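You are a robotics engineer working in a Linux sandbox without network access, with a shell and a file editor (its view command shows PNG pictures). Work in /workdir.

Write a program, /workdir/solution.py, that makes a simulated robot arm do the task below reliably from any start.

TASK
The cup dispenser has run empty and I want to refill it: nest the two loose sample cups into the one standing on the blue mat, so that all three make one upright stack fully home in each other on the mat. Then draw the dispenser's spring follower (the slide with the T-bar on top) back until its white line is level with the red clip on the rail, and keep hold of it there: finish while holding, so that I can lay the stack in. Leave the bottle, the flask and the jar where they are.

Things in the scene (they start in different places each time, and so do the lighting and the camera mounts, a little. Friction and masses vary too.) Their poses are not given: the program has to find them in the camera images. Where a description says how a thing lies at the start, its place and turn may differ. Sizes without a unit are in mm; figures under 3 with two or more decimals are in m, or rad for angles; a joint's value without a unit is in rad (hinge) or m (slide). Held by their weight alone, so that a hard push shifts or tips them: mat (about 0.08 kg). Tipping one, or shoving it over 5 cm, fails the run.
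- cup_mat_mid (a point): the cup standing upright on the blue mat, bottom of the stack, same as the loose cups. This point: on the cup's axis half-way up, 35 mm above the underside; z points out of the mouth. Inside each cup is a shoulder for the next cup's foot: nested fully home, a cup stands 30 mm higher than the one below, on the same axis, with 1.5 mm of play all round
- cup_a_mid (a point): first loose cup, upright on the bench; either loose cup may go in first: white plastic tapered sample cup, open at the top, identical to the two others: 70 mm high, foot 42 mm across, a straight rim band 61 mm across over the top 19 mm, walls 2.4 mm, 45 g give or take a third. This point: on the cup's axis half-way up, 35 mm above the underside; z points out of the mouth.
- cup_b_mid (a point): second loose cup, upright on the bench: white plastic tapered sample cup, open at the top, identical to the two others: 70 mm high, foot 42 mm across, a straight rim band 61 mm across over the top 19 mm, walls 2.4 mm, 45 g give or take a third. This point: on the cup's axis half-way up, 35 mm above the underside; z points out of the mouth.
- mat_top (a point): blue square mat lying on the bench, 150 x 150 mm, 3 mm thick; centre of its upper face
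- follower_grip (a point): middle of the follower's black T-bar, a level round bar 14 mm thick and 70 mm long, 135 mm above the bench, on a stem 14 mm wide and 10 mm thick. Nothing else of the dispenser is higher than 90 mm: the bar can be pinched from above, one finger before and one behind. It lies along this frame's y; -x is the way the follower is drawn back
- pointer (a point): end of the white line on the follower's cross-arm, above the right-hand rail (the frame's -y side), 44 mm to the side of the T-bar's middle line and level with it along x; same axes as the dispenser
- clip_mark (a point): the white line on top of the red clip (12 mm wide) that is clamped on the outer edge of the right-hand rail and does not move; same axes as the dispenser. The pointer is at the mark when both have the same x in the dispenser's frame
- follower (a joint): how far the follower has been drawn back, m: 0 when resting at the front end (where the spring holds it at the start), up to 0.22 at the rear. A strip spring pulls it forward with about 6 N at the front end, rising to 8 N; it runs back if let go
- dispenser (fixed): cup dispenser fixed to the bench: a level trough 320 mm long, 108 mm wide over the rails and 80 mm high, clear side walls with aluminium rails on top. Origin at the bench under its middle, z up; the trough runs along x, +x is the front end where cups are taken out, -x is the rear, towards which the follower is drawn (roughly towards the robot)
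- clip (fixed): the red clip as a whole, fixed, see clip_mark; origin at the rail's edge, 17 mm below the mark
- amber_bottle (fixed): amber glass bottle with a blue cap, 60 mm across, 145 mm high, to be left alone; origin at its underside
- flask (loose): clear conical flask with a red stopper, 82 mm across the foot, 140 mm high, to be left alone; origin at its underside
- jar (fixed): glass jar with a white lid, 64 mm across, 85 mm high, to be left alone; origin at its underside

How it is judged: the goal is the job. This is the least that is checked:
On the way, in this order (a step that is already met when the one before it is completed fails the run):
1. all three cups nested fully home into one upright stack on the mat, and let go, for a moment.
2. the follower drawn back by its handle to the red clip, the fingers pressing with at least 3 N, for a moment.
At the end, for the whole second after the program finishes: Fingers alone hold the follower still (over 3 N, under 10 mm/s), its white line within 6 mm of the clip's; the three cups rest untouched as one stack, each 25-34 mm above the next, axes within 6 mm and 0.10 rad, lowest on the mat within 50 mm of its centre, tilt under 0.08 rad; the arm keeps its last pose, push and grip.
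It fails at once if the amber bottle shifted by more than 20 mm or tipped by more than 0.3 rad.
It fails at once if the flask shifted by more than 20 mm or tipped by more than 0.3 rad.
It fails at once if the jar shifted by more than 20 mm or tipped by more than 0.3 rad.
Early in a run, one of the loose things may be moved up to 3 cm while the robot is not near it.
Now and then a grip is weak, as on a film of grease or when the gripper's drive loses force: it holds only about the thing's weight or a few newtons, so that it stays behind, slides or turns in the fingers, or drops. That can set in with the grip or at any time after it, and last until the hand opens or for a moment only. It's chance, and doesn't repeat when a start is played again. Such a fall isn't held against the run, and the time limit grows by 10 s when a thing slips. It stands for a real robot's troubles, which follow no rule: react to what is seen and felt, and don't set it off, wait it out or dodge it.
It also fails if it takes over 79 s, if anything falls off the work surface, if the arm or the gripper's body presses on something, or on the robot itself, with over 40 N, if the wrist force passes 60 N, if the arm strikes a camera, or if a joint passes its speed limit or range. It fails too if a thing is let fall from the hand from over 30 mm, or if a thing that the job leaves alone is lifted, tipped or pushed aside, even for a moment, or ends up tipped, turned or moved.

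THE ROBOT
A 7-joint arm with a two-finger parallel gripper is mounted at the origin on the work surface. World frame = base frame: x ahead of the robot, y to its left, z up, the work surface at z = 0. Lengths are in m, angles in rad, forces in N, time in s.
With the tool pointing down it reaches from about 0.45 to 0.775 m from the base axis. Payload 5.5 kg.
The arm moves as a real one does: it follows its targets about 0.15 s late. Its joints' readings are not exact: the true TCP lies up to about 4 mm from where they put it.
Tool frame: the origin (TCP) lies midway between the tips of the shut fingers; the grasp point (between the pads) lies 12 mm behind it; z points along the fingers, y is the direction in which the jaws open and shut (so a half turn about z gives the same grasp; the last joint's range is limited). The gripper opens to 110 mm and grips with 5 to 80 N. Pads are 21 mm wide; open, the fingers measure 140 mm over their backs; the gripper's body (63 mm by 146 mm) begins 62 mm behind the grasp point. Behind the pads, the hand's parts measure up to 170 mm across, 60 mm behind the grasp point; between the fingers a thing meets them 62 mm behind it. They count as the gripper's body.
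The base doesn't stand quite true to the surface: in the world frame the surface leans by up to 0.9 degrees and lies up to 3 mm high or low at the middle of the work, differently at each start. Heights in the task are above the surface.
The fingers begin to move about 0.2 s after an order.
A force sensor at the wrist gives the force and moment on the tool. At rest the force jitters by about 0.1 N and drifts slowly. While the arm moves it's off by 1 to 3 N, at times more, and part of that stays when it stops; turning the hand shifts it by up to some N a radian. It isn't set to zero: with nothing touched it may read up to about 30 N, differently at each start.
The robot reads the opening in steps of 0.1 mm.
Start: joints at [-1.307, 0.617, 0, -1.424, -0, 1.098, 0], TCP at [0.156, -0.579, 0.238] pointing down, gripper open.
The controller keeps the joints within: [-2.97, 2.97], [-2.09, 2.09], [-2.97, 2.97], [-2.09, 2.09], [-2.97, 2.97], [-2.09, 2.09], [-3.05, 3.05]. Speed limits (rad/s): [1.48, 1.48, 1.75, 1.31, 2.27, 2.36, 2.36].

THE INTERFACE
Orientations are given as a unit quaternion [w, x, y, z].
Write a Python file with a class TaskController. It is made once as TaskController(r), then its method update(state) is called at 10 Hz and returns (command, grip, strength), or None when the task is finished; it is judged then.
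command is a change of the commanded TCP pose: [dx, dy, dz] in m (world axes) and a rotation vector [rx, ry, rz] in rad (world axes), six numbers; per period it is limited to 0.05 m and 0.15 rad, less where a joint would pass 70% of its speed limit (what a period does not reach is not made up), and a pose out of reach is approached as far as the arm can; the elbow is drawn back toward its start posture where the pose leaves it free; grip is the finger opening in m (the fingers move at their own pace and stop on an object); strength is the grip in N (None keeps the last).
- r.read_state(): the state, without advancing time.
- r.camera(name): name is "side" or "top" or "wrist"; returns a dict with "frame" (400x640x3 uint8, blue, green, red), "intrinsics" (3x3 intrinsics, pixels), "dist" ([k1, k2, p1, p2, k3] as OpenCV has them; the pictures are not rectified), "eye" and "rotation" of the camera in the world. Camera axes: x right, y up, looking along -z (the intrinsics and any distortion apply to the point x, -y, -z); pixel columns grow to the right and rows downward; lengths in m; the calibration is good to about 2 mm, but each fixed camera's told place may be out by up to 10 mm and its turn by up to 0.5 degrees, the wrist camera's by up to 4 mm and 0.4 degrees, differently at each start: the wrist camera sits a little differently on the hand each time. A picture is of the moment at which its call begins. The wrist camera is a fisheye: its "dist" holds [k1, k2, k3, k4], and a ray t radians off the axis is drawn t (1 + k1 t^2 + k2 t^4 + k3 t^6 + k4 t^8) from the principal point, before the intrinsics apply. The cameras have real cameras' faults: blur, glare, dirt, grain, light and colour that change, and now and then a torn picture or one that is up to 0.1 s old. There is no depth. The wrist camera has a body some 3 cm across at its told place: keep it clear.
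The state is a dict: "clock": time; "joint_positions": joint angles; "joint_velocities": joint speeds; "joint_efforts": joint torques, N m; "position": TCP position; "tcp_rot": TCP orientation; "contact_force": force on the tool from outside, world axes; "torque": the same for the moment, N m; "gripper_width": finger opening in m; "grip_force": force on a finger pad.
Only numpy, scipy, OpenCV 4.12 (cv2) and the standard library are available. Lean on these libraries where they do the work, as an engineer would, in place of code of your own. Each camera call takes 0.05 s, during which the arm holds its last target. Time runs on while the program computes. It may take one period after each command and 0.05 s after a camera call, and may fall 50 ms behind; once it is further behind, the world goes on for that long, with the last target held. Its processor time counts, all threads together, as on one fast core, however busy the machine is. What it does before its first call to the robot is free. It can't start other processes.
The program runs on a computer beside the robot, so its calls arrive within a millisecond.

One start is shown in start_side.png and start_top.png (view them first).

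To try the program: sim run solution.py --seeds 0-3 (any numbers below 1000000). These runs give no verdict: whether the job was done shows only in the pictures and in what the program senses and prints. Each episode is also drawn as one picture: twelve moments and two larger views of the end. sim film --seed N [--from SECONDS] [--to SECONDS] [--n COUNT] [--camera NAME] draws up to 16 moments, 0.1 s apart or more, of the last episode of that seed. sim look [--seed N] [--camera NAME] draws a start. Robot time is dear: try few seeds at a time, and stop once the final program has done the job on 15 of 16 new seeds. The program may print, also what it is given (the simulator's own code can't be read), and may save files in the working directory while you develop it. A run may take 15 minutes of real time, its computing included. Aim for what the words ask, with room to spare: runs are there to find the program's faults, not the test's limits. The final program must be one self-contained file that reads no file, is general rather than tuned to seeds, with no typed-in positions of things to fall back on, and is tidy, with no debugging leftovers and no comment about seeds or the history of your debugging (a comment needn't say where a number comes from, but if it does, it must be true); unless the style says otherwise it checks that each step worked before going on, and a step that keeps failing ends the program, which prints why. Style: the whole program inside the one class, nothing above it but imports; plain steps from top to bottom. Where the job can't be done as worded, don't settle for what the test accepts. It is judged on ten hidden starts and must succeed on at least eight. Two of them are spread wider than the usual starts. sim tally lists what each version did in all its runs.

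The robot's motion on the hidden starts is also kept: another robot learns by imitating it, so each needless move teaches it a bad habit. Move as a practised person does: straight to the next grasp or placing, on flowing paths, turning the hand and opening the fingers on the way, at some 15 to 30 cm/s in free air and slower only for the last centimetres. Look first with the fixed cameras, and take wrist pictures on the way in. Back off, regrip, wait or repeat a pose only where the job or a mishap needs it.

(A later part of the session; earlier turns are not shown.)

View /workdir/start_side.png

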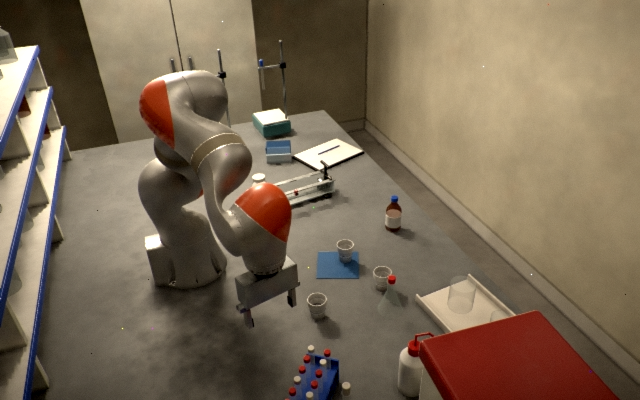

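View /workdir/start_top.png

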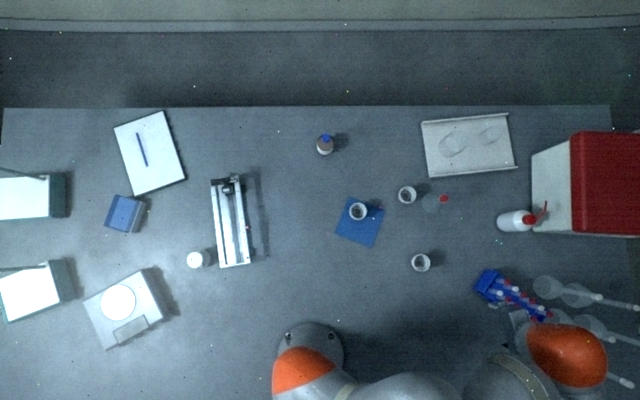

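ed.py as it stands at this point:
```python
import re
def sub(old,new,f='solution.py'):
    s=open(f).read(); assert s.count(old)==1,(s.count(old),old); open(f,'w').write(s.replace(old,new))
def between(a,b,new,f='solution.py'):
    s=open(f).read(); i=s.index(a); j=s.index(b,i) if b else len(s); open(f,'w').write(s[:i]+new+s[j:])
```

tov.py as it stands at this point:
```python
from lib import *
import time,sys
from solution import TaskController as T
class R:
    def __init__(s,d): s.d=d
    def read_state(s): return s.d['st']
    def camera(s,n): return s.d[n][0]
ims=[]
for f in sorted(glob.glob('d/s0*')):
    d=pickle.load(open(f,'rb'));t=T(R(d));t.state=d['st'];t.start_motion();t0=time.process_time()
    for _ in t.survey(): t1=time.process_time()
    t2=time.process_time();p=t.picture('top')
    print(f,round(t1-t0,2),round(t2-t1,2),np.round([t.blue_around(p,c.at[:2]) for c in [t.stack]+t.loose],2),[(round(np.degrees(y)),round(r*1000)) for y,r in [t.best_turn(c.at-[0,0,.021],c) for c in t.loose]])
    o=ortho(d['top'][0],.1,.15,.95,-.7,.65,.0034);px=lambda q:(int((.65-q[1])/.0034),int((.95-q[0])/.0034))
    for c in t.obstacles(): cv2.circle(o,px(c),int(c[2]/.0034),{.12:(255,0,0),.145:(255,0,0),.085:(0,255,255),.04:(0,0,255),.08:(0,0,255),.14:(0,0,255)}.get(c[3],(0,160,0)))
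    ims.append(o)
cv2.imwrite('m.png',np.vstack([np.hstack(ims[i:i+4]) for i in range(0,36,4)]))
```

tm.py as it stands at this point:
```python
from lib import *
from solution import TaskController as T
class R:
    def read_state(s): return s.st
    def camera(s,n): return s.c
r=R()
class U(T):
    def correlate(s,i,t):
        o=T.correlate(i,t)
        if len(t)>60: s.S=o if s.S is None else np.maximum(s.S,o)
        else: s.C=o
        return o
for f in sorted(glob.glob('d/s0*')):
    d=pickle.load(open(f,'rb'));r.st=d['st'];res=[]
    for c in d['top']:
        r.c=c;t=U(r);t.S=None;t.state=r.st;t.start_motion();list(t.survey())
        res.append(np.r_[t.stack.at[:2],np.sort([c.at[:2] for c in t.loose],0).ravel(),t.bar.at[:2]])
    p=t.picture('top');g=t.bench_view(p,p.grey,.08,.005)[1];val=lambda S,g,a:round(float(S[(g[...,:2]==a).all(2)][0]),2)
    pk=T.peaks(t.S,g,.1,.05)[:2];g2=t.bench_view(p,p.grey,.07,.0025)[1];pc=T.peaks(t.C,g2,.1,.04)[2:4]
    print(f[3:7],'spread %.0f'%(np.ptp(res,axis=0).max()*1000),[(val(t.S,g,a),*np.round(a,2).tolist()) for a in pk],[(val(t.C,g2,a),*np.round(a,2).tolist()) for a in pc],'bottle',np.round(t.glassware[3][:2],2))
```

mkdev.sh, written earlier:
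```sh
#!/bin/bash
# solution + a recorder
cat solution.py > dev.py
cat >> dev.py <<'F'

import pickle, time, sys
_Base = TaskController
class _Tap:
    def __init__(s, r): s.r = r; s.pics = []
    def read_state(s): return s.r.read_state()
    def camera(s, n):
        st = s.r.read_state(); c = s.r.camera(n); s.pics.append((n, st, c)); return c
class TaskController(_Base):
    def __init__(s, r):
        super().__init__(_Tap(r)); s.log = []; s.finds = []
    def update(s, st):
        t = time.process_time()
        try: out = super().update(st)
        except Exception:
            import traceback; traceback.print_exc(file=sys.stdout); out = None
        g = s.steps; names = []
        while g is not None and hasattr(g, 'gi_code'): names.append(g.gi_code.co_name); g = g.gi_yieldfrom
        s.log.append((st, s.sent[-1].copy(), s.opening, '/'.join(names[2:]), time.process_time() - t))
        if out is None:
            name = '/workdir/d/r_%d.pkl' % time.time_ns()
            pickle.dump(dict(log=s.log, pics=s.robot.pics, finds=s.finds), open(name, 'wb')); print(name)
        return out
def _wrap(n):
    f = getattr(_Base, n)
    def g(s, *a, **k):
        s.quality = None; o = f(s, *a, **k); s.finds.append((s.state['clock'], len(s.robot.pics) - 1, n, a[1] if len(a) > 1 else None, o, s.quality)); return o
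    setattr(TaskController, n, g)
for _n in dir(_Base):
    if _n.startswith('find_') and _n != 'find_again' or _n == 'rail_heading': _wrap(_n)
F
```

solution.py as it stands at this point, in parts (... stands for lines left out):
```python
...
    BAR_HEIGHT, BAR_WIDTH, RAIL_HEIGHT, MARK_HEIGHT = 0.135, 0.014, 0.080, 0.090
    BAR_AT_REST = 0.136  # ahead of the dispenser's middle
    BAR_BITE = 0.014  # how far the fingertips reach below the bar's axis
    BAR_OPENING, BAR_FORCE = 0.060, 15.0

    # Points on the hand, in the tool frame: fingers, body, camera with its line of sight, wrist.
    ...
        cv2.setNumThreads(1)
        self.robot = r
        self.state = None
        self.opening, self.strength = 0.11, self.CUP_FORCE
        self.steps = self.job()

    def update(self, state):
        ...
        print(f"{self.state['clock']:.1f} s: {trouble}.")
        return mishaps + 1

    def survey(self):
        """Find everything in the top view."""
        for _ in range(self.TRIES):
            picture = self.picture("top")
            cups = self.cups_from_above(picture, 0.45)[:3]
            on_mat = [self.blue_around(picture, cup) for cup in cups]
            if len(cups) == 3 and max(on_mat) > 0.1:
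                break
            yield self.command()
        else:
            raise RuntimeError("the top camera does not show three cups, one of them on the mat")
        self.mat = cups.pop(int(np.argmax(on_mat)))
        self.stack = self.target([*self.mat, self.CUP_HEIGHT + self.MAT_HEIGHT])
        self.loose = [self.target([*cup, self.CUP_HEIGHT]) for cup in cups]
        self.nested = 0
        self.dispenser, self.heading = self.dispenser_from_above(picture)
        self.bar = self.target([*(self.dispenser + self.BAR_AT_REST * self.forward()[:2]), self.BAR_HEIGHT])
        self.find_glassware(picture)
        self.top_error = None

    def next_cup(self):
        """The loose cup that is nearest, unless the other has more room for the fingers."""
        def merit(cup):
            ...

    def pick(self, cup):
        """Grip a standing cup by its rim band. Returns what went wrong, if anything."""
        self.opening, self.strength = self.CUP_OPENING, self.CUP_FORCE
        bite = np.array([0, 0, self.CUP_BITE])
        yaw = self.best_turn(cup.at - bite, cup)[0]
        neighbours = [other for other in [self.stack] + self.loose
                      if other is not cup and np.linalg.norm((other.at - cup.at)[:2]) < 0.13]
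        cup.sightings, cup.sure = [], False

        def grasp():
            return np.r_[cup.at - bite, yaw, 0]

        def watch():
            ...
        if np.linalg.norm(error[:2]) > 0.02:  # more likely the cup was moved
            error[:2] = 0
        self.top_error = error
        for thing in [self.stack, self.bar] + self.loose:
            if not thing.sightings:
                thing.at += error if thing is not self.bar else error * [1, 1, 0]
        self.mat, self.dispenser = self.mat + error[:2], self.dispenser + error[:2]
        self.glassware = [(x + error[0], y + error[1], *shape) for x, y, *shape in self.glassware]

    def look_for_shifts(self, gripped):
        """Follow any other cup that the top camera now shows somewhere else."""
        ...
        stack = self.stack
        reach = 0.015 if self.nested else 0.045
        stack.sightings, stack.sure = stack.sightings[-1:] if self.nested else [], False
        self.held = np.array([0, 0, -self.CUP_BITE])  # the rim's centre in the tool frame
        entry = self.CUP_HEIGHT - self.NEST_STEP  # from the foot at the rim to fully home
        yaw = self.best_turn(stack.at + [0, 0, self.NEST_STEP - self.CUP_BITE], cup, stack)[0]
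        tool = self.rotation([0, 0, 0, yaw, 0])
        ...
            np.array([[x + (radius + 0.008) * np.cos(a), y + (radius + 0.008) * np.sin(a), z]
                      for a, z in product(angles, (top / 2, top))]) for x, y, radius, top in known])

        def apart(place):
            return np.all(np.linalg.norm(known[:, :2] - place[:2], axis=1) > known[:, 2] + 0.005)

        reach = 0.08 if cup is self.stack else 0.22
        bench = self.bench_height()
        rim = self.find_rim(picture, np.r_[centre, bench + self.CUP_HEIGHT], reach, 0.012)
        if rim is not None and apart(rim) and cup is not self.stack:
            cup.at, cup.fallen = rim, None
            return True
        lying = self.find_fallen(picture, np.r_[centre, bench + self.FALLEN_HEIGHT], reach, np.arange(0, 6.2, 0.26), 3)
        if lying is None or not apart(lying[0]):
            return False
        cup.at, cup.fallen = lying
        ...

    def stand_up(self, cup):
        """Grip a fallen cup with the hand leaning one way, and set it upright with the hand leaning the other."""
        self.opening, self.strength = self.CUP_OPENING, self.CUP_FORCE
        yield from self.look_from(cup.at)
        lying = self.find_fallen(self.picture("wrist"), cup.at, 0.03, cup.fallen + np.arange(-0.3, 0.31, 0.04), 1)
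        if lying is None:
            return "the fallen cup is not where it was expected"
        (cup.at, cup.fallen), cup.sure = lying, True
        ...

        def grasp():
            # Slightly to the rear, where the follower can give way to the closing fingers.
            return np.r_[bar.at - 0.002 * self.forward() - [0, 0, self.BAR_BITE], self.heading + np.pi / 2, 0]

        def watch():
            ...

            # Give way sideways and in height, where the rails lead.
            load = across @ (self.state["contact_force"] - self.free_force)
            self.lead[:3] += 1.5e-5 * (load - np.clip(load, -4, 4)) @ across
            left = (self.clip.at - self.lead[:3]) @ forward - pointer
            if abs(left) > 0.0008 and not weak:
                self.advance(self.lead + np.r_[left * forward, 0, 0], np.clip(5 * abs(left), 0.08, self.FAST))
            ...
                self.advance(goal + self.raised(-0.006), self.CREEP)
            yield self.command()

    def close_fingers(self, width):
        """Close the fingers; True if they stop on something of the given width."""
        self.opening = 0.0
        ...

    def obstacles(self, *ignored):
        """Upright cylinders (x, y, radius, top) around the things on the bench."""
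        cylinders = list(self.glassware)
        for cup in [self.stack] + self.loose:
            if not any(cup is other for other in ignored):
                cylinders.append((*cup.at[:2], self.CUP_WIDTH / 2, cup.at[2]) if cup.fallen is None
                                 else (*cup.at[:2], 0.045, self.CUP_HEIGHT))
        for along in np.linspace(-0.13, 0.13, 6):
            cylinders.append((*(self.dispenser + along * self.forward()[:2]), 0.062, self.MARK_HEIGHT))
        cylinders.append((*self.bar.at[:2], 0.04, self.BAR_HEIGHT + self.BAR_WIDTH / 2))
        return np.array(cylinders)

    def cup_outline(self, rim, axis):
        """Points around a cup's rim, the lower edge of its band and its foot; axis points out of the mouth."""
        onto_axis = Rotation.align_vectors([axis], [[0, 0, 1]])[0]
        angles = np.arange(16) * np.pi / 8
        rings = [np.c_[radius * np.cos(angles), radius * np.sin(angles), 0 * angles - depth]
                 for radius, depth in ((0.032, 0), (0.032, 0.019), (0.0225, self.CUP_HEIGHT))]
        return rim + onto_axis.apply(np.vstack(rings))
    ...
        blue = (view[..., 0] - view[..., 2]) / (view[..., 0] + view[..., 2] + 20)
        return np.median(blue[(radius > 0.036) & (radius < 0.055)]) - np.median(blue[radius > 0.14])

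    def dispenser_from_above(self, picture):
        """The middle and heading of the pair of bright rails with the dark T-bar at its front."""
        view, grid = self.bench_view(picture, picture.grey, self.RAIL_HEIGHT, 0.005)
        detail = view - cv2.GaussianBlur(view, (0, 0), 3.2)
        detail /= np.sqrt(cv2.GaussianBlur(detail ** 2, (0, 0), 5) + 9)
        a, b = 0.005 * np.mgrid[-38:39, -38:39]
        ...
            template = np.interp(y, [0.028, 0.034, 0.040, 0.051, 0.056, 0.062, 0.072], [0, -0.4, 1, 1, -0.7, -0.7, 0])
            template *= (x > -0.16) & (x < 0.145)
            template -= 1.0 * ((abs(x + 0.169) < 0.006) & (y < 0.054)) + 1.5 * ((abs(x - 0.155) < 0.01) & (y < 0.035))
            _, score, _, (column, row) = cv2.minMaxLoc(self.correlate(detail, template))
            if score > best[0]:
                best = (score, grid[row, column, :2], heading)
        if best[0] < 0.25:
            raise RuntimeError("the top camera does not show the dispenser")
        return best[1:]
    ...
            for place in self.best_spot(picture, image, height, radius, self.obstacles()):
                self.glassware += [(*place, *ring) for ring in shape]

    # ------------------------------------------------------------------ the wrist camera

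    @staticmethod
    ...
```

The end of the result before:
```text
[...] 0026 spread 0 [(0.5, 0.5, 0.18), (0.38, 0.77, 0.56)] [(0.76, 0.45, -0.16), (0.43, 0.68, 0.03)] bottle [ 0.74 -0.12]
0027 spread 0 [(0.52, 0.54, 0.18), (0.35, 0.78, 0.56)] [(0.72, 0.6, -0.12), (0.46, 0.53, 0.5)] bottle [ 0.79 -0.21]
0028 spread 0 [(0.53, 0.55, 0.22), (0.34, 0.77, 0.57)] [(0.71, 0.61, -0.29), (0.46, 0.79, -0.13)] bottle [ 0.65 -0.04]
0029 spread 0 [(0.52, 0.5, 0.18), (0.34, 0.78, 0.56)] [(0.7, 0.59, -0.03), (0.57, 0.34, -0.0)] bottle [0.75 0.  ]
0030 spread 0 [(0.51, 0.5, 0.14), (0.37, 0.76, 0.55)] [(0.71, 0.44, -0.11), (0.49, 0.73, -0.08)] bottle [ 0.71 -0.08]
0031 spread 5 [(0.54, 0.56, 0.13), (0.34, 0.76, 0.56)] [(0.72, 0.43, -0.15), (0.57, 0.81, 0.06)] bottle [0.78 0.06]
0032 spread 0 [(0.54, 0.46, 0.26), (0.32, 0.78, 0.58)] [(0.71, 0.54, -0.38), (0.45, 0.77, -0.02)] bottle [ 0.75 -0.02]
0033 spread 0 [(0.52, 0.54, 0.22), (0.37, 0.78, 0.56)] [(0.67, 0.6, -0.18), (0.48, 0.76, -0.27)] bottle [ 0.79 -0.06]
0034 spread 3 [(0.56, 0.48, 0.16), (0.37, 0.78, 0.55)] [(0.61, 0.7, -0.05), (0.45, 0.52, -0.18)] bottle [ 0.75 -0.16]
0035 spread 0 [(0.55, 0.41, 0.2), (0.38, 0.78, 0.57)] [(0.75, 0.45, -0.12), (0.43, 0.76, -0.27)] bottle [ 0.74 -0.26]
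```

```bash
cd /workdir; python3 - <<'E'
from ed import *
import re
between("    def survey","    def next_cup",'''    def survey(self):
        """Find everything in the top view."""
        for _ in range(self.TRIES):
            picture = self.picture("top")
            self.fixed = np.empty((0, 4))  # upright cylinders (x, y, radius, top) around what stays put
            if self.find_dispenser(picture):
                self.find_flask_and_bottle(picture)
                cups = [place for place in self.cups_from_above(picture, 0.45) if self.apart(place, self.fixed)][:3]
                on_mat = [self.blue_around(picture, place) for place in cups]
                if len(cups) == 3 and max(on_mat) > 0.08:
                    break
            yield self.command()
        else:
            raise RuntimeError("the top camera does not show the dispenser and three cups, one of them on the mat")
        self.mat = cups.pop(int(np.argmax(on_mat)))
        self.stack = self.target([*self.mat, self.CUP_HEIGHT + self.MAT_HEIGHT])
        self.loose = [self.target([*place, self.CUP_HEIGHT]) for place in cups]
        self.find_jar(picture)

''')
sub("        self.opening, self.strength = 0.11, self.CUP_FORCE\n","""        self.opening, self.strength = self.CUP_OPENING, self.CUP_FORCE
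        self.nested = 0
        self.top_error = None  # of the top camera's places, against the wrist camera's
        self.held = np.array([0, 0, -self.CUP_BITE])  # a gripped cup's rim in the tool frame, as the wrist camera sees it
""")
sub("        self.held = np.array([0, 0, -self.CUP_BITE])  # the rim's centre in the tool frame\n","        self.held[2] = -self.CUP_BITE\n")
sub('''        self.mat, self.dispenser = self.mat + error[:2], self.dispenser + error[:2]
        self.glassware = [(x + error[0], y + error[1], *shape) for x, y, *shape in self.glassware]
''','''        self.mat = self.mat + error[:2]
        self.fixed[:, :2] += error[:2]
''')
sub('''        for thing in [self.stack, self.bar] + self.loose:
            if not thing.sightings:
                thing.at += error if thing is not self.bar else error * [1, 1, 0]
''','''        for other in [self.stack] + self.loose:
            if not other.sightings:
                other.at += error
        self.bar.at[:2] += error[:2]
''')
sub("cylinders = list(self.glassware)","cylinders = list(self.fixed)")
between("        for along in np.linspace(-0.13","    def cup_outline",'''        return np.array(cylinders)

    @staticmethod
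    def apart(place, cylinders, margin=0.01):
        return np.all(np.linalg.norm(cylinders[:, :2] - place[:2], axis=1) > cylinders[:, 2] + margin)

''')
sub('''
        def apart(place):
            return np.all(np.linalg.norm(known[:, :2] - place[:2], axis=1) > known[:, 2] + 0.005)

''','')
sub("and apart(rim) and","and self.apart(rim, known) and");sub("not apart(lying[0])","not self.apart(lying[0], known)")
sub('''    def dispenser_from_above(self, picture):
        """The middle and heading of the pair of bright rails with the dark T-bar at its front."""
        view, grid = self.bench_view(picture, picture.grey, self.RAIL_HEIGHT, 0.005)
''','''    def find_dispenser(self, picture):
        """Note the pair of bright rails with the dark T-bar at its front; False if there is none."""
        view, grid = self.bench_view(picture, picture.grey, self.RAIL_HEIGHT, 0.005)
        in_reach = (abs(np.hypot(grid[..., 0], grid[..., 1]) - 0.55) < 0.2).astype(np.uint8)
''')
sub("cv2.minMaxLoc(self.correlate(detail, template))","cv2.minMaxLoc(self.correlate(detail, template), in_reach)")
between("        if best[0] < 0.25:","    # ------------------------------------------------------------------ the wrist",'''        score, middle, self.heading = best
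        forward = self.forward()[:2]
        self.bar = self.target([*(middle + self.BAR_AT_REST * forward), self.BAR_HEIGHT])
        self.fixed = np.array([(*(middle + along * forward), 0.062, self.MARK_HEIGHT)
                               for along in np.linspace(-0.13, 0.13, 6)]
                              + [(*self.bar.at[:2], 0.04, self.BAR_HEIGHT + self.BAR_WIDTH / 2)])
        return score > 0.25

    def find_flask_and_bottle(self, picture):
        """Note the flask by its red stopper and the bottle by its blue cap."""
        bench = np.median(self.bench_view(picture, picture.colour, 0, 0.02)[0], axis=(0, 1))
        blue, green, red = cv2.split(picture.colour * (bench.mean() / bench).astype(np.float32))
        self.note_round_top(picture, red - np.maximum(green, blue), 0.013, self.fixed,
                            [(0.045, 0.04), (0.033, 0.08), (0.021, 0.14)])
        self.note_round_top(picture, blue - np.maximum(green, red), 0.014, self.fixed,
                            [(0.031, 0.12), (0.017, 0.145)])

    def find_jar(self, picture):
        """Note the jar by its white lid."""
        self.note_round_top(picture, picture.grey, 0.031, self.obstacles(), [(0.034, 0.085)])

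    def note_round_top(self, picture, image, radius, taken, shape):
        """Put (radius, top) cylinders under the round patch that stands out best on all sides, where none are yet."""
        step = 0.004
        view, grid = self.bench_view(picture, cv2.GaussianBlur(image, (0, 0), 0.8), shape[-1][1], step)
        contrasts = []
        for angle in np.arange(12) * np.pi / 6:
            spoke = np.array([np.cos(angle), np.sin(angle)]) / step
            inside, outside = (np.roll(view, np.round(r * spoke).astype(int), (0, 1))
                               for r in (radius - 0.008, radius + 0.008))
            contrasts.append(np.minimum(inside, view) - outside)
        score = np.mean(contrasts, 0) - np.std(contrasts, 0)
        score[(grid[..., 0] < 0.3) | (np.hypot(grid[..., 0], grid[..., 1]) > 0.87)] = 0
        for place in self.peaks(score, grid, 8, 0.04):
            if self.apart(place, taken, 0.015):
                self.fixed = np.vstack([self.fixed, [(*place, *ring) for ring in shape]])
                return

''')
sub("0.060, 15.0","0.060, 12.0")
sub("            self.lead[:3] += 1.5e-5 * (load - np.clip(load, -4, 4)) @ across\n","""            give = np.r_[1.5e-5 * (load - np.clip(load, -3, 3)) @ across, 0, 0]
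            self.lead, self.recent = self.lead + give, [pose + give for pose in self.recent]
""")
sub('''            return np.r_[bar.at - 0.002 * self.forward() - [0, 0, self.BAR_BITE], self.heading + np.pi / 2, 0]''','''            return self.jaws_around(bar.at - 0.002 * self.forward(), self.BAR_BITE, self.heading + np.pi / 2)''')
sub("            return np.r_[cup.at - bite, yaw, 0]","            return self.jaws_around(cup.at, self.CUP_BITE, yaw)")
sub("    def close_fingers(",'''    def jaws_around(self, point, bite, yaw):
        """The upright pose with the fingertips a bite below a point, and the point midway between them."""
        sideways = self.held[1] * np.array([np.sin(yaw), -np.cos(yaw), 0])
        return np.r_[point - sideways - [0, 0, bite], yaw, 0]

    def close_fingers(''')
s=open('solution.py').read()
s=re.sub(r'\n *print\("(seat|top|gap)".*','',s);s=re.sub(r'\n *self\.quality = .*','',s)
open('solution.py','w').write(s)
sub("('find_stray','find_glassware')","('find_stray','find_dispenser','find_jar','find_flask_and_bottle')",'mkdev.sh')
E
python3 tov.py | cut -c1-30 | tail -3; sed -i 's/,.bottle.,np.round(t.glassware\[3\]\[:2\],2)//' tm.py; python3 tm.py | cut -c1-16 | tr '\n' ' '; cat solution.py
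```

View /workdir/m.png

```text
0000 spread 0 [( 0001 spread 0 [( 0002 spread 0 [( 0003 spread 0 [( 0004 spread 0 [( 0005 spread 0 [( 0006 spread 0 [( 0007 spread 0 [( 0008 spread 0 [( 0009 spread 0 [( 0010 spread 0 [( from itertools import product
from types import SimpleNamespace

import cv2
import numpy as np
from scipy import ndimage
from scipy.optimize import least_squares
from scipy.spatial.transform import Rotation


class TaskController:
    """Nests the loose cups into the cup on the mat, then draws the follower back to the clip.

    The top camera gives the layout, the wrist camera refines each target on the way in.
    Every step is a generator that yields one command per period. A hand pose is
    (x, y, z, yaw, pitch): yaw is the heading of the tool's x axis, and pitch is the turn
    about the jaw axis, 0 when the tool points straight down.
    """

    PERIOD = 0.1
    FAST, NEAR, SLOW, CREEP = 0.26, 0.17, 0.09, 0.025  # m/s
    TURN_RATE = 1.2
    JOINT_RATES = np.array([0.8, 1.3, 1.3, 1.5])  # elbow and wrist
    SHOULDER_HEIGHT, UPPER_ARM, FOREARM, WRIST_TO_TIP = 0.36, 0.42, 0.40, 0.2835
    PAD_MIDDLE = 0.012  # behind the fingertips
    TRIES = 4
    BODY_ROW = 360  # the gripper's body fills the wrist picture from here down

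    CUP_HEIGHT, CUP_WIDTH, NEST_STEP, MAT_HEIGHT = 0.070, 0.061, 0.030, 0.003
    RIM_RADIUS = 0.029  # to the middle of the wall
    CUP_BITE = 0.021  # how far the fingertips reach below the rim
    BAND_MIDDLE = 0.0095  # below the rim
    FALLEN_HEIGHT, FALLEN_SLOPE = 0.028, 0.17  # of the middle and the axis of a cup on its side
    CUP_OPENING, CUP_FORCE = 0.088, 10.0

    BAR_HEIGHT, BAR_WIDTH, RAIL_HEIGHT, MARK_HEIGHT = 0.135, 0.014, 0.080, 0.090
    BAR_AT_REST = 0.136  # ahead of the dispenser's middle
    BAR_BITE = 0.014  # how far the fingertips reach below the bar's axis
    BAR_OPENING, BAR_FORCE = 0.060, 12.0

    # Points on the hand, in the tool frame: fingers, body, camera with its line of sight, wrist.
    HAND_POINTS = np.array([*product((-0.011, 0.011), (-0.059, -0.044, 0.044, 0.059), (0, -0.035)),
                            *product((-0.032, 0, 0.032), np.linspace(-0.085, 0.085, 9), (-0.072, -0.13)),
                            *product((-0.055, -0.08), (-0.025, 0.005), (-0.09,)),
                            *product((-0.1,), (-0.03, -0.01, 0.01), (-0.115, -0.155)),
                            *product((-0.06, 0, 0.06), (-0.06, 0, 0.06), (-0.2, -0.28))])

    # Patterns for match(): rows of (x, y) that should be brighter and (x, y) darker, in mm.
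    RIM_PATTERN = [(29 * np.cos(a), 29 * np.sin(a), r * np.cos(a), r * np.sin(a))
                   for a in np.arange(32) * np.pi / 16 for r in (25.7, 32.5)]
    FALLEN_PATTERN = ([(x, s * (y - 3), x, s * (y + 3)) for s in (-1, 1) for x, y in
                       ((-30, 22), (-21, 23), (-12, 24), (-3, 25), (6, 26), (18, 30), (24, 30), (30, 30))]
                      + [(32 * s, y, 41 * s, y) for s in (-1, 1) for y in (-15, -6, 6, 15)])
    BAR_PATTERN = ([(9 * s, y, 5 * s, y) for s in (-1, 1) for y in range(-10, 31, 8)]
                   + [(x, 44, x, 34) for x in (-3, 0, 3)])
    POINTER_PATTERN = ([(0, y, 4 * s, y) for s in (-1, 1) for y in range(-46, -33, 3)]
                       + [(8 * s, y, 4 * s, y) for s in (-1, 1) for y in (-48, -44)]
                       + [(x, -54, x, -50) for x in (-3, 3)] + [(0, -46, 0, -50)] * 2)
    CLIP_PATTERN = ([(4 * s, y, 0, y) for s in (-1, 1) for y in (-62, -59, -56)]
                    + [(4 * s, -59, 4 * s, y) for s in (-1, 1) for y in (-69, -50)])

    def __init__(self, r):
        cv2.setNumThreads(1)
        self.robot = r
        self.state = None
        self.opening, self.strength = self.CUP_OPENING, self.CUP_FORCE
        self.nested = 0
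        self.top_error = None  # of the top camera's places, against the wrist camera's
        self.held = np.array([0, 0, -self.CUP_BITE])  # a gripped cup's rim in the tool frame, as the wrist camera sees it
        self.steps = self.job()

    def update(self, state):
        self.state = state
        try:
            return next(self.steps), self.opening, self.strength
        except StopIteration:
            print("Done: the cups are stacked and the follower is held at the clip.")
        except RuntimeError as reason:
            print(f"Stopped: {reason}.")
        return None

    # ------------------------------------------------------------------ the job

    def job(self):
        self.start_motion()
        yield from self.survey()

        mishaps = 0
        while self.loose:
            if fallen := [cup for cup in self.loose + [self.stack] if cup.fallen is not None]:
                cup = fallen[0]
                trouble = yield from self.stand_up(cup)
            else:
                cup = self.next_cup()
                trouble = (yield from self.pick(cup)) or (yield from self.nest(cup))
            if trouble:
                mishaps = self.report(trouble, mishaps)
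                yield from self.take_stock(cup)

        mishaps = 0
        while trouble := (yield from self.grip_bar()) or (yield from self.pull_to_clip()):
            mishaps = self.report(trouble, mishaps)
            yield from self.let_go_of_bar()

    def report(self, trouble, mishaps):
        """Tell of a step that failed, and give up if there have been too many."""
        if mishaps >= self.TRIES:
            raise RuntimeError(f"a step keeps failing: {trouble}")
        print(f"{self.state['clock']:.1f} s: {trouble}.")
        return mishaps + 1

    def survey(self):
        """Find everything in the top view."""
        for _ in range(self.TRIES):
            picture = self.picture("top")
            self.fixed = np.empty((0, 4))  # upright cylinders (x, y, radius, top) around what stays put
            if self.find_dispenser(picture):
                self.find_flask_and_bottle(picture)
                cups = [place for place in self.cups_from_above(picture, 0.45) if self.apart(place, self.fixed)][:3]
                on_mat = [self.blue_around(picture, place) for place in cups]
                if len(cups) == 3 and max(on_mat) > 0.08:
                    break
            yield self.command()
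        else:
            raise RuntimeError("the top camera does not show the dispenser and three cups, one of them on the mat")
        self.mat = cups.pop(int(np.argmax(on_mat)))
        self.stack = self.target([*self.mat, self.CUP_HEIGHT + self.MAT_HEIGHT])
        self.loose = [self.target([*place, self.CUP_HEIGHT]) for place in cups]
        self.find_jar(picture)

    def next_cup(self):
        """The loose cup that is nearest, unless the other has more room for the fingers."""
        def merit(cup):
            room = self.best_turn(cup.at - [0, 0, self.CUP_BITE], cup)[1]
            return room - 0.02 * self.distance_to(cup)
        return max(self.loose, key=merit)

    # ------------------------------------------------------------------ the cups

    def pick(self, cup):
        """Grip a standing cup by its rim band. Returns what went wrong, if anything."""
        self.opening, self.strength = self.CUP_OPENING, self.CUP_FORCE
        bite = np.array([0, 0, self.CUP_BITE])
        yaw = self.best_turn(cup.at - bite, cup)[0]
        neighbours = [other for other in [self.stack] + self.loose
                      if other is not cup and np.linalg.norm((other.at - cup.at)[:2]) < 0.13]
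        cup.sightings, cup.sure = [], False

        def grasp():
            return self.jaws_around(cup.at, self.CUP_BITE, yaw)

        def watch():
            nonlocal yaw
            height = self.hand()[2] - cup.at[2]
            if self.distance_to(cup) > 0.14 or height < (0.04 if cup.sure else 0):
                return
            picture = self.picture("wrist")
            for thing in [cup] + neighbours:
                self.track_cup(thing, picture, 0.045 if thing is cup else 0.035)
            if cup.sure and self.top_error is None:
                self.correct_survey(cup)
            if height > 0.04 and self.clearance(grasp()[None], cup)[0] < 0.008:
                yaw = self.best_turn(cup.at - bite, cup)[0]

        yield from self.travel(grasp, 0.095, watch, cup)
        if not (yield from self.line_up(grasp, self.CUP_BITE + 0.02, watch, cup)):
            return "the cup is not where it was expected"
        if not (yield from self.reach_in(grasp, self.CUP_BITE + 0.02, watch, cup)):
            return "the fingers could not get down around the cup"
        if not self.stack.sure:
            self.look_for_shifts(cup)
        if not (yield from self.close_fingers(self.CUP_WIDTH)):
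            return "the fingers did not close on the rim band"
        return None

    def track_cup(self, cup, picture, reach):
        seen = self.find_rim(picture, cup.at, reach, 0.02)
        others = [other.at for other in [self.stack] + self.loose if other is not cup]
        if seen is not None and all(np.linalg.norm((seen - other)[:2]) > 0.04 for other in others):
            self.note(cup, seen)

    def correct_survey(self, cup):
        """Apply the top camera's error, as the wrist camera finds it on one cup, to the other things."""
        error = cup.at - cup.surveyed
        if np.linalg.norm(error[:2]) > 0.02:  # more likely the cup was moved
            error[:2] = 0
        self.top_error = error
        for other in [self.stack] + self.loose:
            if not other.sightings:
                other.at += error
        self.bar.at[:2] += error[:2]
        self.mat = self.mat + error[:2]
        self.fixed[:, :2] += error[:2]

    def look_for_shifts(self, gripped):
        """Follow any other cup that the top camera now shows somewhere else."""
        places = self.cups_from_above(self.picture("top"), 0.58)
        for cup in [self.stack] + self.loose:
            near = [place for place in places if np.linalg.norm(place - cup.surveyed[:2]) < 0.04]
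            if near and cup is not gripped and not cup.sure:
                cup.at[:2] = near[0] + self.top_error[:2]

    def nest(self, cup):
        """Carry the gripped cup to the stack, seat it and let go. Returns what went wrong, if anything."""
        stack = self.stack
        reach = 0.015 if self.nested else 0.045
        stack.sightings, stack.sure = stack.sightings[-1:] if self.nested else [], False
        self.held[2] = -self.CUP_BITE
        entry = self.CUP_HEIGHT - self.NEST_STEP  # from the foot at the rim to fully home
        yaw = self.best_turn(stack.at + [0, 0, self.NEST_STEP - self.CUP_BITE], cup, stack)[0]
        tool = self.rotation([0, 0, 0, yaw, 0])
        start = self.lead.copy()
        weak = unseen = 0

        def home():
            return np.r_[stack.at + [0, 0, self.NEST_STEP] - tool.apply(self.held), yaw, 0]

        def watch():
            nonlocal weak, unseen
            weak = weak + 1 if self.grip_is_weak() else 0
            if self.cup_is_lost() or (weak > 1 and self.hand()[2] < start[2] + 0.008):
                return True
            if self.distance_to(stack) < 0.04 and self.hand()[2] > home()[2] + entry + 0.003:
                picture = self.picture("wrist")
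                self.measure_held(picture)
                self.note(stack, self.find_rim(self.without_held_cup(picture), stack.at, reach, 0.012))
                unseen += not stack.sightings
                if not stack.sightings and 3 < unseen < 9:  # go on a little: it is hidden behind the held cup
                    stack.at = stack.at + tool.apply([0.008, 0, 0])
            return False

        load = self.cup_outline(self.held, [0, 0, -1])
        while (yield from self.travel(home, entry + 0.05, watch, cup, load)) and not self.cup_is_lost():
            print(f"{self.state['clock']:.1f} s: the grip is weak; setting the cup back to grip again.")
            self.halt(start)
            yield from self.settle(0.003)
            if self.cup_is_lost() or not (yield from self.regrip(self.CUP_WIDTH)):
                return "the cup slipped out of the fingers"
            weak = 0

        for _ in range(self.TRIES):
            lined_up = not self.cup_is_lost() and (yield from self.line_up(home, entry + 0.010, watch, stack))
            if self.cup_is_lost():
                return "the cup slipped out of the fingers"
            if not lined_up:
                raise RuntimeError("the cup on the mat is not where it was expected")
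            yield from self.set_down(home())
            if self.cup_is_lost() or self.hand()[2] - home()[2] < 0.009:
                break
            print(f"{self.state['clock']:.1f} s: the cup caught before it was home; lifting it to aim again.")
            stack.sightings, stack.sure = [], False
            yield from self.move(lambda: home() + self.raised(entry + 0.045), self.NEAR)
            yield from self.settle(0.01)
        else:
            raise RuntimeError("the cup keeps catching before it is home")

        yield from self.open_fingers(self.CUP_OPENING)
        top, clear = None, self.lead + self.raised(0.045)
        for _ in range(8):
            top = self.find_rim(self.picture("wrist"), stack.at + [0, 0, self.NEST_STEP], 0.008, 0.008)
            if top is not None:
                self.count_as_nested(cup, top)
                return None
            self.advance(clear, self.NEAR)
            yield self.command()
        return "the cup was not seen to be home"

    def count_as_nested(self, cup, top):
        self.stack.at, self.stack.sightings, self.stack.sure = top, [top], True
        self.loose = [other for other in self.loose if other is not cup]
        self.nested += 1

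    # ------------------------------------------------------------------ after a mishap with a cup

    def take_stock(self, cup):
        """Rise and find out where a cup is now, and whether it has knocked another one over."""
        self.opening = self.CUP_OPENING
        spot = self.hand()[:2]
        cup.sightings, cup.sure = [], False

        def still_standing():
            if self.hand()[2] > cup.at[2] + 0.02:
                self.track_cup(cup, self.picture("wrist"), 0.045)
            return cup.sure

        if cup.fallen is None and self.distance_to(cup) < 0.05:
            above = np.r_[cup.at + [0, 0, 0.1], self.lead[3], 0]
            yield from self.move(lambda: above, self.NEAR, still_standing)
            for _ in range(4):
                if cup.sure or still_standing():
                    return
                yield self.command()

        yield from self.look_from(spot)
        missing = [cup]
        for other in self.loose + [self.stack]:
< truncated lines 297-764 >
...e.matrix, picture.dist)[0]
        return flat.reshape(*points.shape[:-1], 2).astype(np.float32)

    def plan_view(self, picture, image, centre, cells, step, yaw=0.0):
        """The image redrawn on a level grid of +-cells about a point, and the grid's world points."""
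        a, b = np.meshgrid(*(step * np.arange(-n, n + 1) for n in cells), indexing="ij")
        cos, sin = np.cos(yaw), np.sin(yaw)
        grid = np.dstack([centre[0] + cos * a - sin * b, centre[1] + sin * a + cos * b, np.full(a.shape, centre[2])])
        if picture.fisheye:
            where = self.pixels(picture, grid)
        else:
            where = cv2.remap(self.pixels(picture, grid[::4, ::4]),
                              np.dstack(np.indices(a.shape, np.float32)[::-1]) / 4, None, cv2.INTER_LINEAR,
                              borderMode=cv2.BORDER_REPLICATE)
        return cv2.remap(image, where, None, cv2.INTER_LINEAR, borderMode=cv2.BORDER_REPLICATE), grid

    @staticmethod
    def peaks(score, grid, least, apart):
        """World (x, y) of the local maxima above a least score, best first."""
        size = 2 * round(apart / np.linalg.norm(grid[0, 1] - grid[0, 0])) + 1
        rows, columns = np.nonzero((score == ndimage.maximum_filter(score, size)) & (score > least))
        return [grid[rows[i], columns[i], :2] for i in np.argsort(-score[rows, columns])]

    @staticmethod
    def correlate(image, template):
        margin = len(template) // 2
        padded = cv2.copyMakeBorder(image, margin, margin, margin, margin, cv2.BORDER_REPLICATE)
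        return cv2.matchTemplate(padded, template.astype(np.float32), cv2.TM_CCOEFF_NORMED)

    # ------------------------------------------------------------------ the top camera

    def bench_view(self, picture, image, height, step):
        """A plan view of the bench within the arm's reach, at a given height."""
        return self.plan_view(picture, image, (0.55, 0, height), (round(0.38 / step), round(0.65 / step)), step)

    def cups_from_above(self, picture, least):
        """Places that show a bright ring with a darker inside, best first."""
        view, grid = self.bench_view(picture, picture.colour[..., 1:].mean(2), self.CUP_HEIGHT, 0.0025)
        radius = 0.0025 * np.hypot(*np.mgrid[-15:16, -15:16])
        score = self.correlate(view, np.interp(radius, [0.017, 0.023, 0.027, 0.030, 0.034], [-0.6, 0.2, 1, 0.6, 0]))
        score[abs(np.hypot(grid[..., 0], grid[..., 1]) - 0.6) > 0.26] = 0
        return self.peaks(score, grid, least, 0.04)

    def blue_around(self, picture, place):
        """How blue the bench is just outside a cup, compared with further away."""
        view, _ = self.plan_view(picture, picture.colour, (*place, 0.03), (40, 40), 0.004)
        radius = 0.004 * np.hypot(*np.mgrid[-40:41, -40:41])
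        blue = (view[..., 0] - view[..., 2]) / (view[..., 0] + view[..., 2] + 20)
        return np.median(blue[(radius > 0.036) & (radius < 0.055)]) - np.median(blue[radius > 0.14])

    def find_dispenser(self, picture):
        """Note the pair of bright rails with the dark T-bar at its front; False if there is none."""
        view, grid = self.bench_view(picture, picture.grey, self.RAIL_HEIGHT, 0.005)
        in_reach = (abs(np.hypot(grid[..., 0], grid[..., 1]) - 0.55) < 0.2).astype(np.uint8)
        detail = view - cv2.GaussianBlur(view, (0, 0), 3.2)
        detail /= np.sqrt(cv2.GaussianBlur(detail ** 2, (0, 0), 5) + 9)
        a, b = 0.005 * np.mgrid[-38:39, -38:39]
        best = (-1, None, None)
        for heading in np.radians(np.arange(-42, 43, 3)):
            x, y = a * np.cos(heading) + b * np.sin(heading), abs(b * np.cos(heading) - a * np.sin(heading))
            template = np.interp(y, [0.028, 0.034, 0.040, 0.051, 0.056, 0.062, 0.072], [0, -0.4, 1, 1, -0.7, -0.7, 0])
            template *= (x > -0.16) & (x < 0.145)
            template -= 1.0 * ((abs(x + 0.169) < 0.006) & (y < 0.054)) + 1.5 * ((abs(x - 0.155) < 0.01) & (y < 0.035))
            _, score, _, (column, row) = cv2.minMaxLoc(self.correlate(detail, template), in_reach)
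            if score > best[0]:
                best = (score, grid[row, column, :2], heading)
        score, middle, self.heading = best
        forward = self.forward()[:2]
        self.bar = self.target([*(middle + self.BAR_AT_REST * forward), self.BAR_HEIGHT])
        self.fixed = np.array([(*(middle + along * forward), 0.062, self.MARK_HEIGHT)
                               for along in np.linspace(-0.13, 0.13, 6)]
                              + [(*self.bar.at[:2], 0.04, self.BAR_HEIGHT + self.BAR_WIDTH / 2)])
        return score > 0.25

    def find_flask_and_bottle(self, picture):
        """Note the flask by its red stopper and the bottle by its blue cap."""
        bench = np.median(self.bench_view(picture, picture.colour, 0, 0.02)[0], axis=(0, 1))
        blue, green, red = cv2.split(picture.colour * (bench.mean() / bench).astype(np.float32))
        self.note_round_top(picture, red - np.maximum(green, blue), 0.013, self.fixed,
                            [(0.045, 0.04), (0.033, 0.08), (0.021, 0.14)])
        self.note_round_top(picture, blue - np.maximum(green, red), 0.014, self.fixed,
                            [(0.031, 0.12), (0.017, 0.145)])

    def find_jar(self, picture):
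        """Note the jar by its white lid."""
        self.note_round_top(picture, picture.grey, 0.031, self.obstacles(), [(0.034, 0.085)])

    def note_round_top(self, picture, image, radius, taken, shape):
        """Put (radius, top) cylinders under the round patch that stands out best on all sides, where none are yet."""
        step = 0.004
        view, grid = self.bench_view(picture, cv2.GaussianBlur(image, (0, 0), 0.8), shape[-1][1], step)
        contrasts = []
        for angle in np.arange(12) * np.pi / 6:
            spoke = np.array([np.cos(angle), np.sin(angle)]) / step
            inside, outside = (np.roll(view, np.round(r * spoke).astype(int), (0, 1))
                               for r in (radius - 0.008, radius + 0.008))
            contrasts.append(np.minimum(inside, view) - outside)
        score = np.mean(contrasts, 0) - np.std(contrasts, 0)
        score[(grid[..., 0] < 0.3) | (np.hypot(grid[..., 0], grid[..., 1]) > 0.87)] = 0
        for place in self.peaks(score, grid, 8, 0.04):
            if self.apart(place, taken, 0.015):
                self.fixed = np.vstack([self.fixed, [(*place, *ring) for ring in shape]])
                return

    # ------------------------------------------------------------------ the wrist camera

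    @staticmethod
    def target(point):
        """Something to aim at: for a standing cup, the centre of its rim."""
        return SimpleNamespace(at=np.array(point, float), surveyed=np.array(point, float),
                               sightings=[], sure=False, fallen=None)

    @staticmethod
    def note(target, seen):
        """Take in a sighting; it counts once another agrees, as a picture may be torn or stale."""
        if seen is None:
            return False
        target.sightings = target.sightings[-3:] + [seen]
        alike = [other for other in target.sightings if np.linalg.norm((other - seen)[:2]) < 0.003]
        if len(alike) > 1 or len(target.sightings) == 1:
            target.at, target.sure = np.median(alike, axis=0), len(alike) > 1
        elif np.linalg.norm((seen - target.at)[:2]) > 0.006:
            target.sure = False
        return len(alike) > 1

    def match(self, picture, image, layers, guess, reach, yaw=0.0, step=1):
        """Slide (height, pattern) layers over a grid of step mm: the best place near a guess, and its score up to 1."""
        cells = np.round(1000 * np.array(reach) / step).astype(int)
        rows, columns = 2 * cells + 1
        total, in_view = np.zeros((2, rows, columns), np.float32)
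        for height, pattern in layers:
            pattern = np.round(np.divide(pattern, step)).astype(int)
            margin = abs(pattern.reshape(-1, 2)).max(0)
            view, grid = self.plan_view(picture, image, np.add(guess, [0, 0, height]), cells + margin, step / 1000, yaw)
            for i, j, k, m in pattern + np.tile(margin, 2):
                vote = np.tanh((view[i:i + rows, j:j + columns] - view[k:k + rows, m:m + columns]) / 8)
                visible = np.isfinite(vote)
                np.add(total, vote, out=total, where=visible)
                in_view += visible
        best = np.unravel_index(total.argmax(), total.shape)
        score = total[best] / max(in_view[best], 0.4 * sum(len(pattern) for _, pattern in layers))
        return np.r_[grid[tuple(best + margin)][:2], guess[2]], score

    def find_rim(self, picture, guess, reach, height_slack):
        """The centre of an upright cup's rim near a guess; its size in the picture gives its height."""
        centre, score = self.match(picture, picture.grey, [(0, self.RIM_PATTERN)], guess, (reach, reach))
        if score < 0.4:
            return None
        angles = np.arange(72) * np.pi / 36
        spokes = np.c_[np.cos(angles), np.sin(angles), 0 * angles]
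        half_wall = 0.0013
        for window in (0.0024, 0.0012):
            rays, sides, in_view = [], [], 0
            for side in (-1, 1):  # the wall's inner and outer edge
                radii = self.RIM_RADIUS + side * half_wall + np.arange(-window, window + 1e-6, 0.0002)
                points = centre + spokes[:, None] * radii[:, None]
                profile = cv2.remap(picture.grey, self.pixels(picture, points), None, cv2.INTER_LINEAR)
                slope = np.nan_to_num(-side * ndimage.gaussian_filter1d(profile, 1.2, axis=1, order=1, mode="nearest"))
                edge, visible = slope.argmax(1), np.isfinite(profile).all(1)
                good = (slope.max(1) > 0.3) & (edge > 1) & (edge < len(radii) - 2) & visible
                in_view += visible.sum()
                rays += list(points[good, edge[good]] - picture.eye)
                sides += [side] * good.sum()
            if len(rays) < 30:
                return None
            rays, sides = np.array(rays), np.array(sides)

            def misfit(fit):
                hits = picture.eye + rays * (fit[2] - picture.eye[2]) / rays[:, 2:]
                off = np.linalg.norm(hits - fit[:3], axis=1) - self.RIM_RADIUS - sides * fit[3]
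                return 1000 * np.r_[off, fit[3] - 0.0013]

            result = least_squares(misfit, np.r_[centre, half_wall], loss="cauchy", f_scale=0.3, x_scale=0.001,
                                   max_nfev=15)
            centre, half_wall = result.x[:3], result.x[3]
        on_ring = (abs(result.fun) < 0.55).sum()
        convincing = on_ring > 32 and score + on_ring / in_view > 1.02
        return centre if convincing and abs(centre[2] - guess[2]) < height_slack else None

    def measure_held(self, picture):
        """Update where the gripped cup's rim sits in the tool frame; it may have slid along the fingers."""
        tool = self.rotation(picture.hand)
        for slid in (0, 0.009, -0.009, 0.017):
            rim = self.find_rim(picture, picture.hand[:3] + tool.apply(self.held + [0, 0, slid]), 0.007, 0.008)
            if rim is not None:
                # Its bearing is surer than its distance, and it stays in the middle of the pads.
                eye, rim = tool.inv().apply(np.array([picture.eye, rim]) - picture.hand[:3])
                self.held = eye + (rim - eye) * eye[0] / (eye[0] - rim[0])
                return

    def without(self, picture, outlines):
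        """A copy of a picture with the things inside some sets of world points blanked out."""
        hidden = np.zeros(picture.grey.shape, np.uint8)
        for points in outlines:
            cv2.fillConvexPoly(hidden, cv2.convexHull(self.pixels(picture, points).astype(np.int32)), 1)
        return SimpleNamespace(**{**vars(picture), "grey": np.where(hidden, np.float32("nan"), picture.grey)})

    def without_held_cup(self, picture):
        outline = self.rotation(picture.hand).apply(self.cup_outline(self.held, [0, 0, -1]))
        return self.without(picture, [picture.hand[:3] + outline])

    def find_fallen(self, picture, guess, reach, headings, step):
        """The middle of a cup on its side, by its light outline, and the heading of its mouth."""
        fits = [self.match(picture, picture.grey, [(0, self.FALLEN_PATTERN)], guess, (reach, reach), heading, step)
                for heading in headings]
        scores = np.array([score for _, score in fits])
        best = np.flatnonzero(scores > scores.max() - 0.02)
        best = best[len(best) // 2]
        return (fits[best][0], (headings[best] + np.pi) % (2 * np.pi) - np.pi) if scores[best] > 0.78 else None

    def find_bar(self, picture):
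        """The middle of the T-bar, from the dark bar and the white line below it."""
        layers = [(0, self.BAR_PATTERN), (self.MARK_HEIGHT - self.BAR_HEIGHT, self.POINTER_PATTERN)]
        place, score = self.match(picture, picture.grey, layers, self.bar.at, (0.04, 0.035), self.heading)
        return place if score > 0.6 else None

    def find_pointer(self, picture, guess):
        """The middle of the T-bar, from the white line alone."""
        layers = [(self.MARK_HEIGHT - self.BAR_HEIGHT, self.POINTER_PATTERN)]
        place, score = self.match(picture, picture.grey, layers, guess, (0.012, 0.01), self.heading)
        return place if score > 0.5 else None

    def find_clip(self, picture):
        """Where the middle of the T-bar will be when the white lines are level."""
        red = cv2.GaussianBlur(picture.colour[..., 2] - picture.colour[..., 1], (0, 0), 0.7) / 4
        layers = [(self.MARK_HEIGHT - self.BAR_HEIGHT, self.CLIP_PATTERN)]
        guess = self.bar.at - 0.12 * self.forward()
        place, score = self.match(picture, red, layers, guess, (0.11, 0.012), self.heading)
        return place if score > 0.35 else None

    def rail_heading(self, picture):
        """The heading along which the edges of the right-hand rail line up best."""
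        centre = self.bar.at + Rotation.from_euler("z", self.heading).apply([-0.1, -0.047, 0])
        view, _ = self.plan_view(picture, picture.grey, (*centre[:2], self.RAIL_HEIGHT), (110, 36), 0.0007, self.heading)
        edges = np.nan_to_num(np.tanh(cv2.Sobel(view, -1, 1, 0) / 25))
        slopes = np.arange(-0.09, 0.091, 0.003)
        sharpness = [(cv2.warpAffine(edges, np.float32([[1, -s, 110 * s], [0, 1, 0]]), edges.shape[::-1])
                      .mean(0) ** 2).sum() for s in slopes]
        return self.heading + slopes[np.argmax(sharpness)]
Traceback (most recent call last):
  File "/workdir/tov.py", line 13, in <module>
    print(f,round(t1-t0,2),round(t2-t1,2),np.round([t.blue_around(p,c.at[:2]) for c in [t.stack]+t.loose],2),[(round(np.degrees(y)),round(r*1000)) for y,r in [t.best_turn(c.at-[0,0,.021],c) for c in t.loose]])
                  ^^
NameError: name 't1' is not defined. Did you mean: 't'?
Traceback (most recent call last):
  File "/workdir/tm.py", line 16, in <module>
    r.c=c;t=U(r);t.S=None;t.state=r.st;t.start_motion();list(t.survey())
                                                        ~~~~^^^^^^^^^^^^
  File "/workdir/solution.py", line 125, in survey
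    raise RuntimeError("the top camera does not show the dispenser and three cups, one of them on the mat")
RuntimeError: the top camera does not show the dispenser and three cups, one of them on the mat
```

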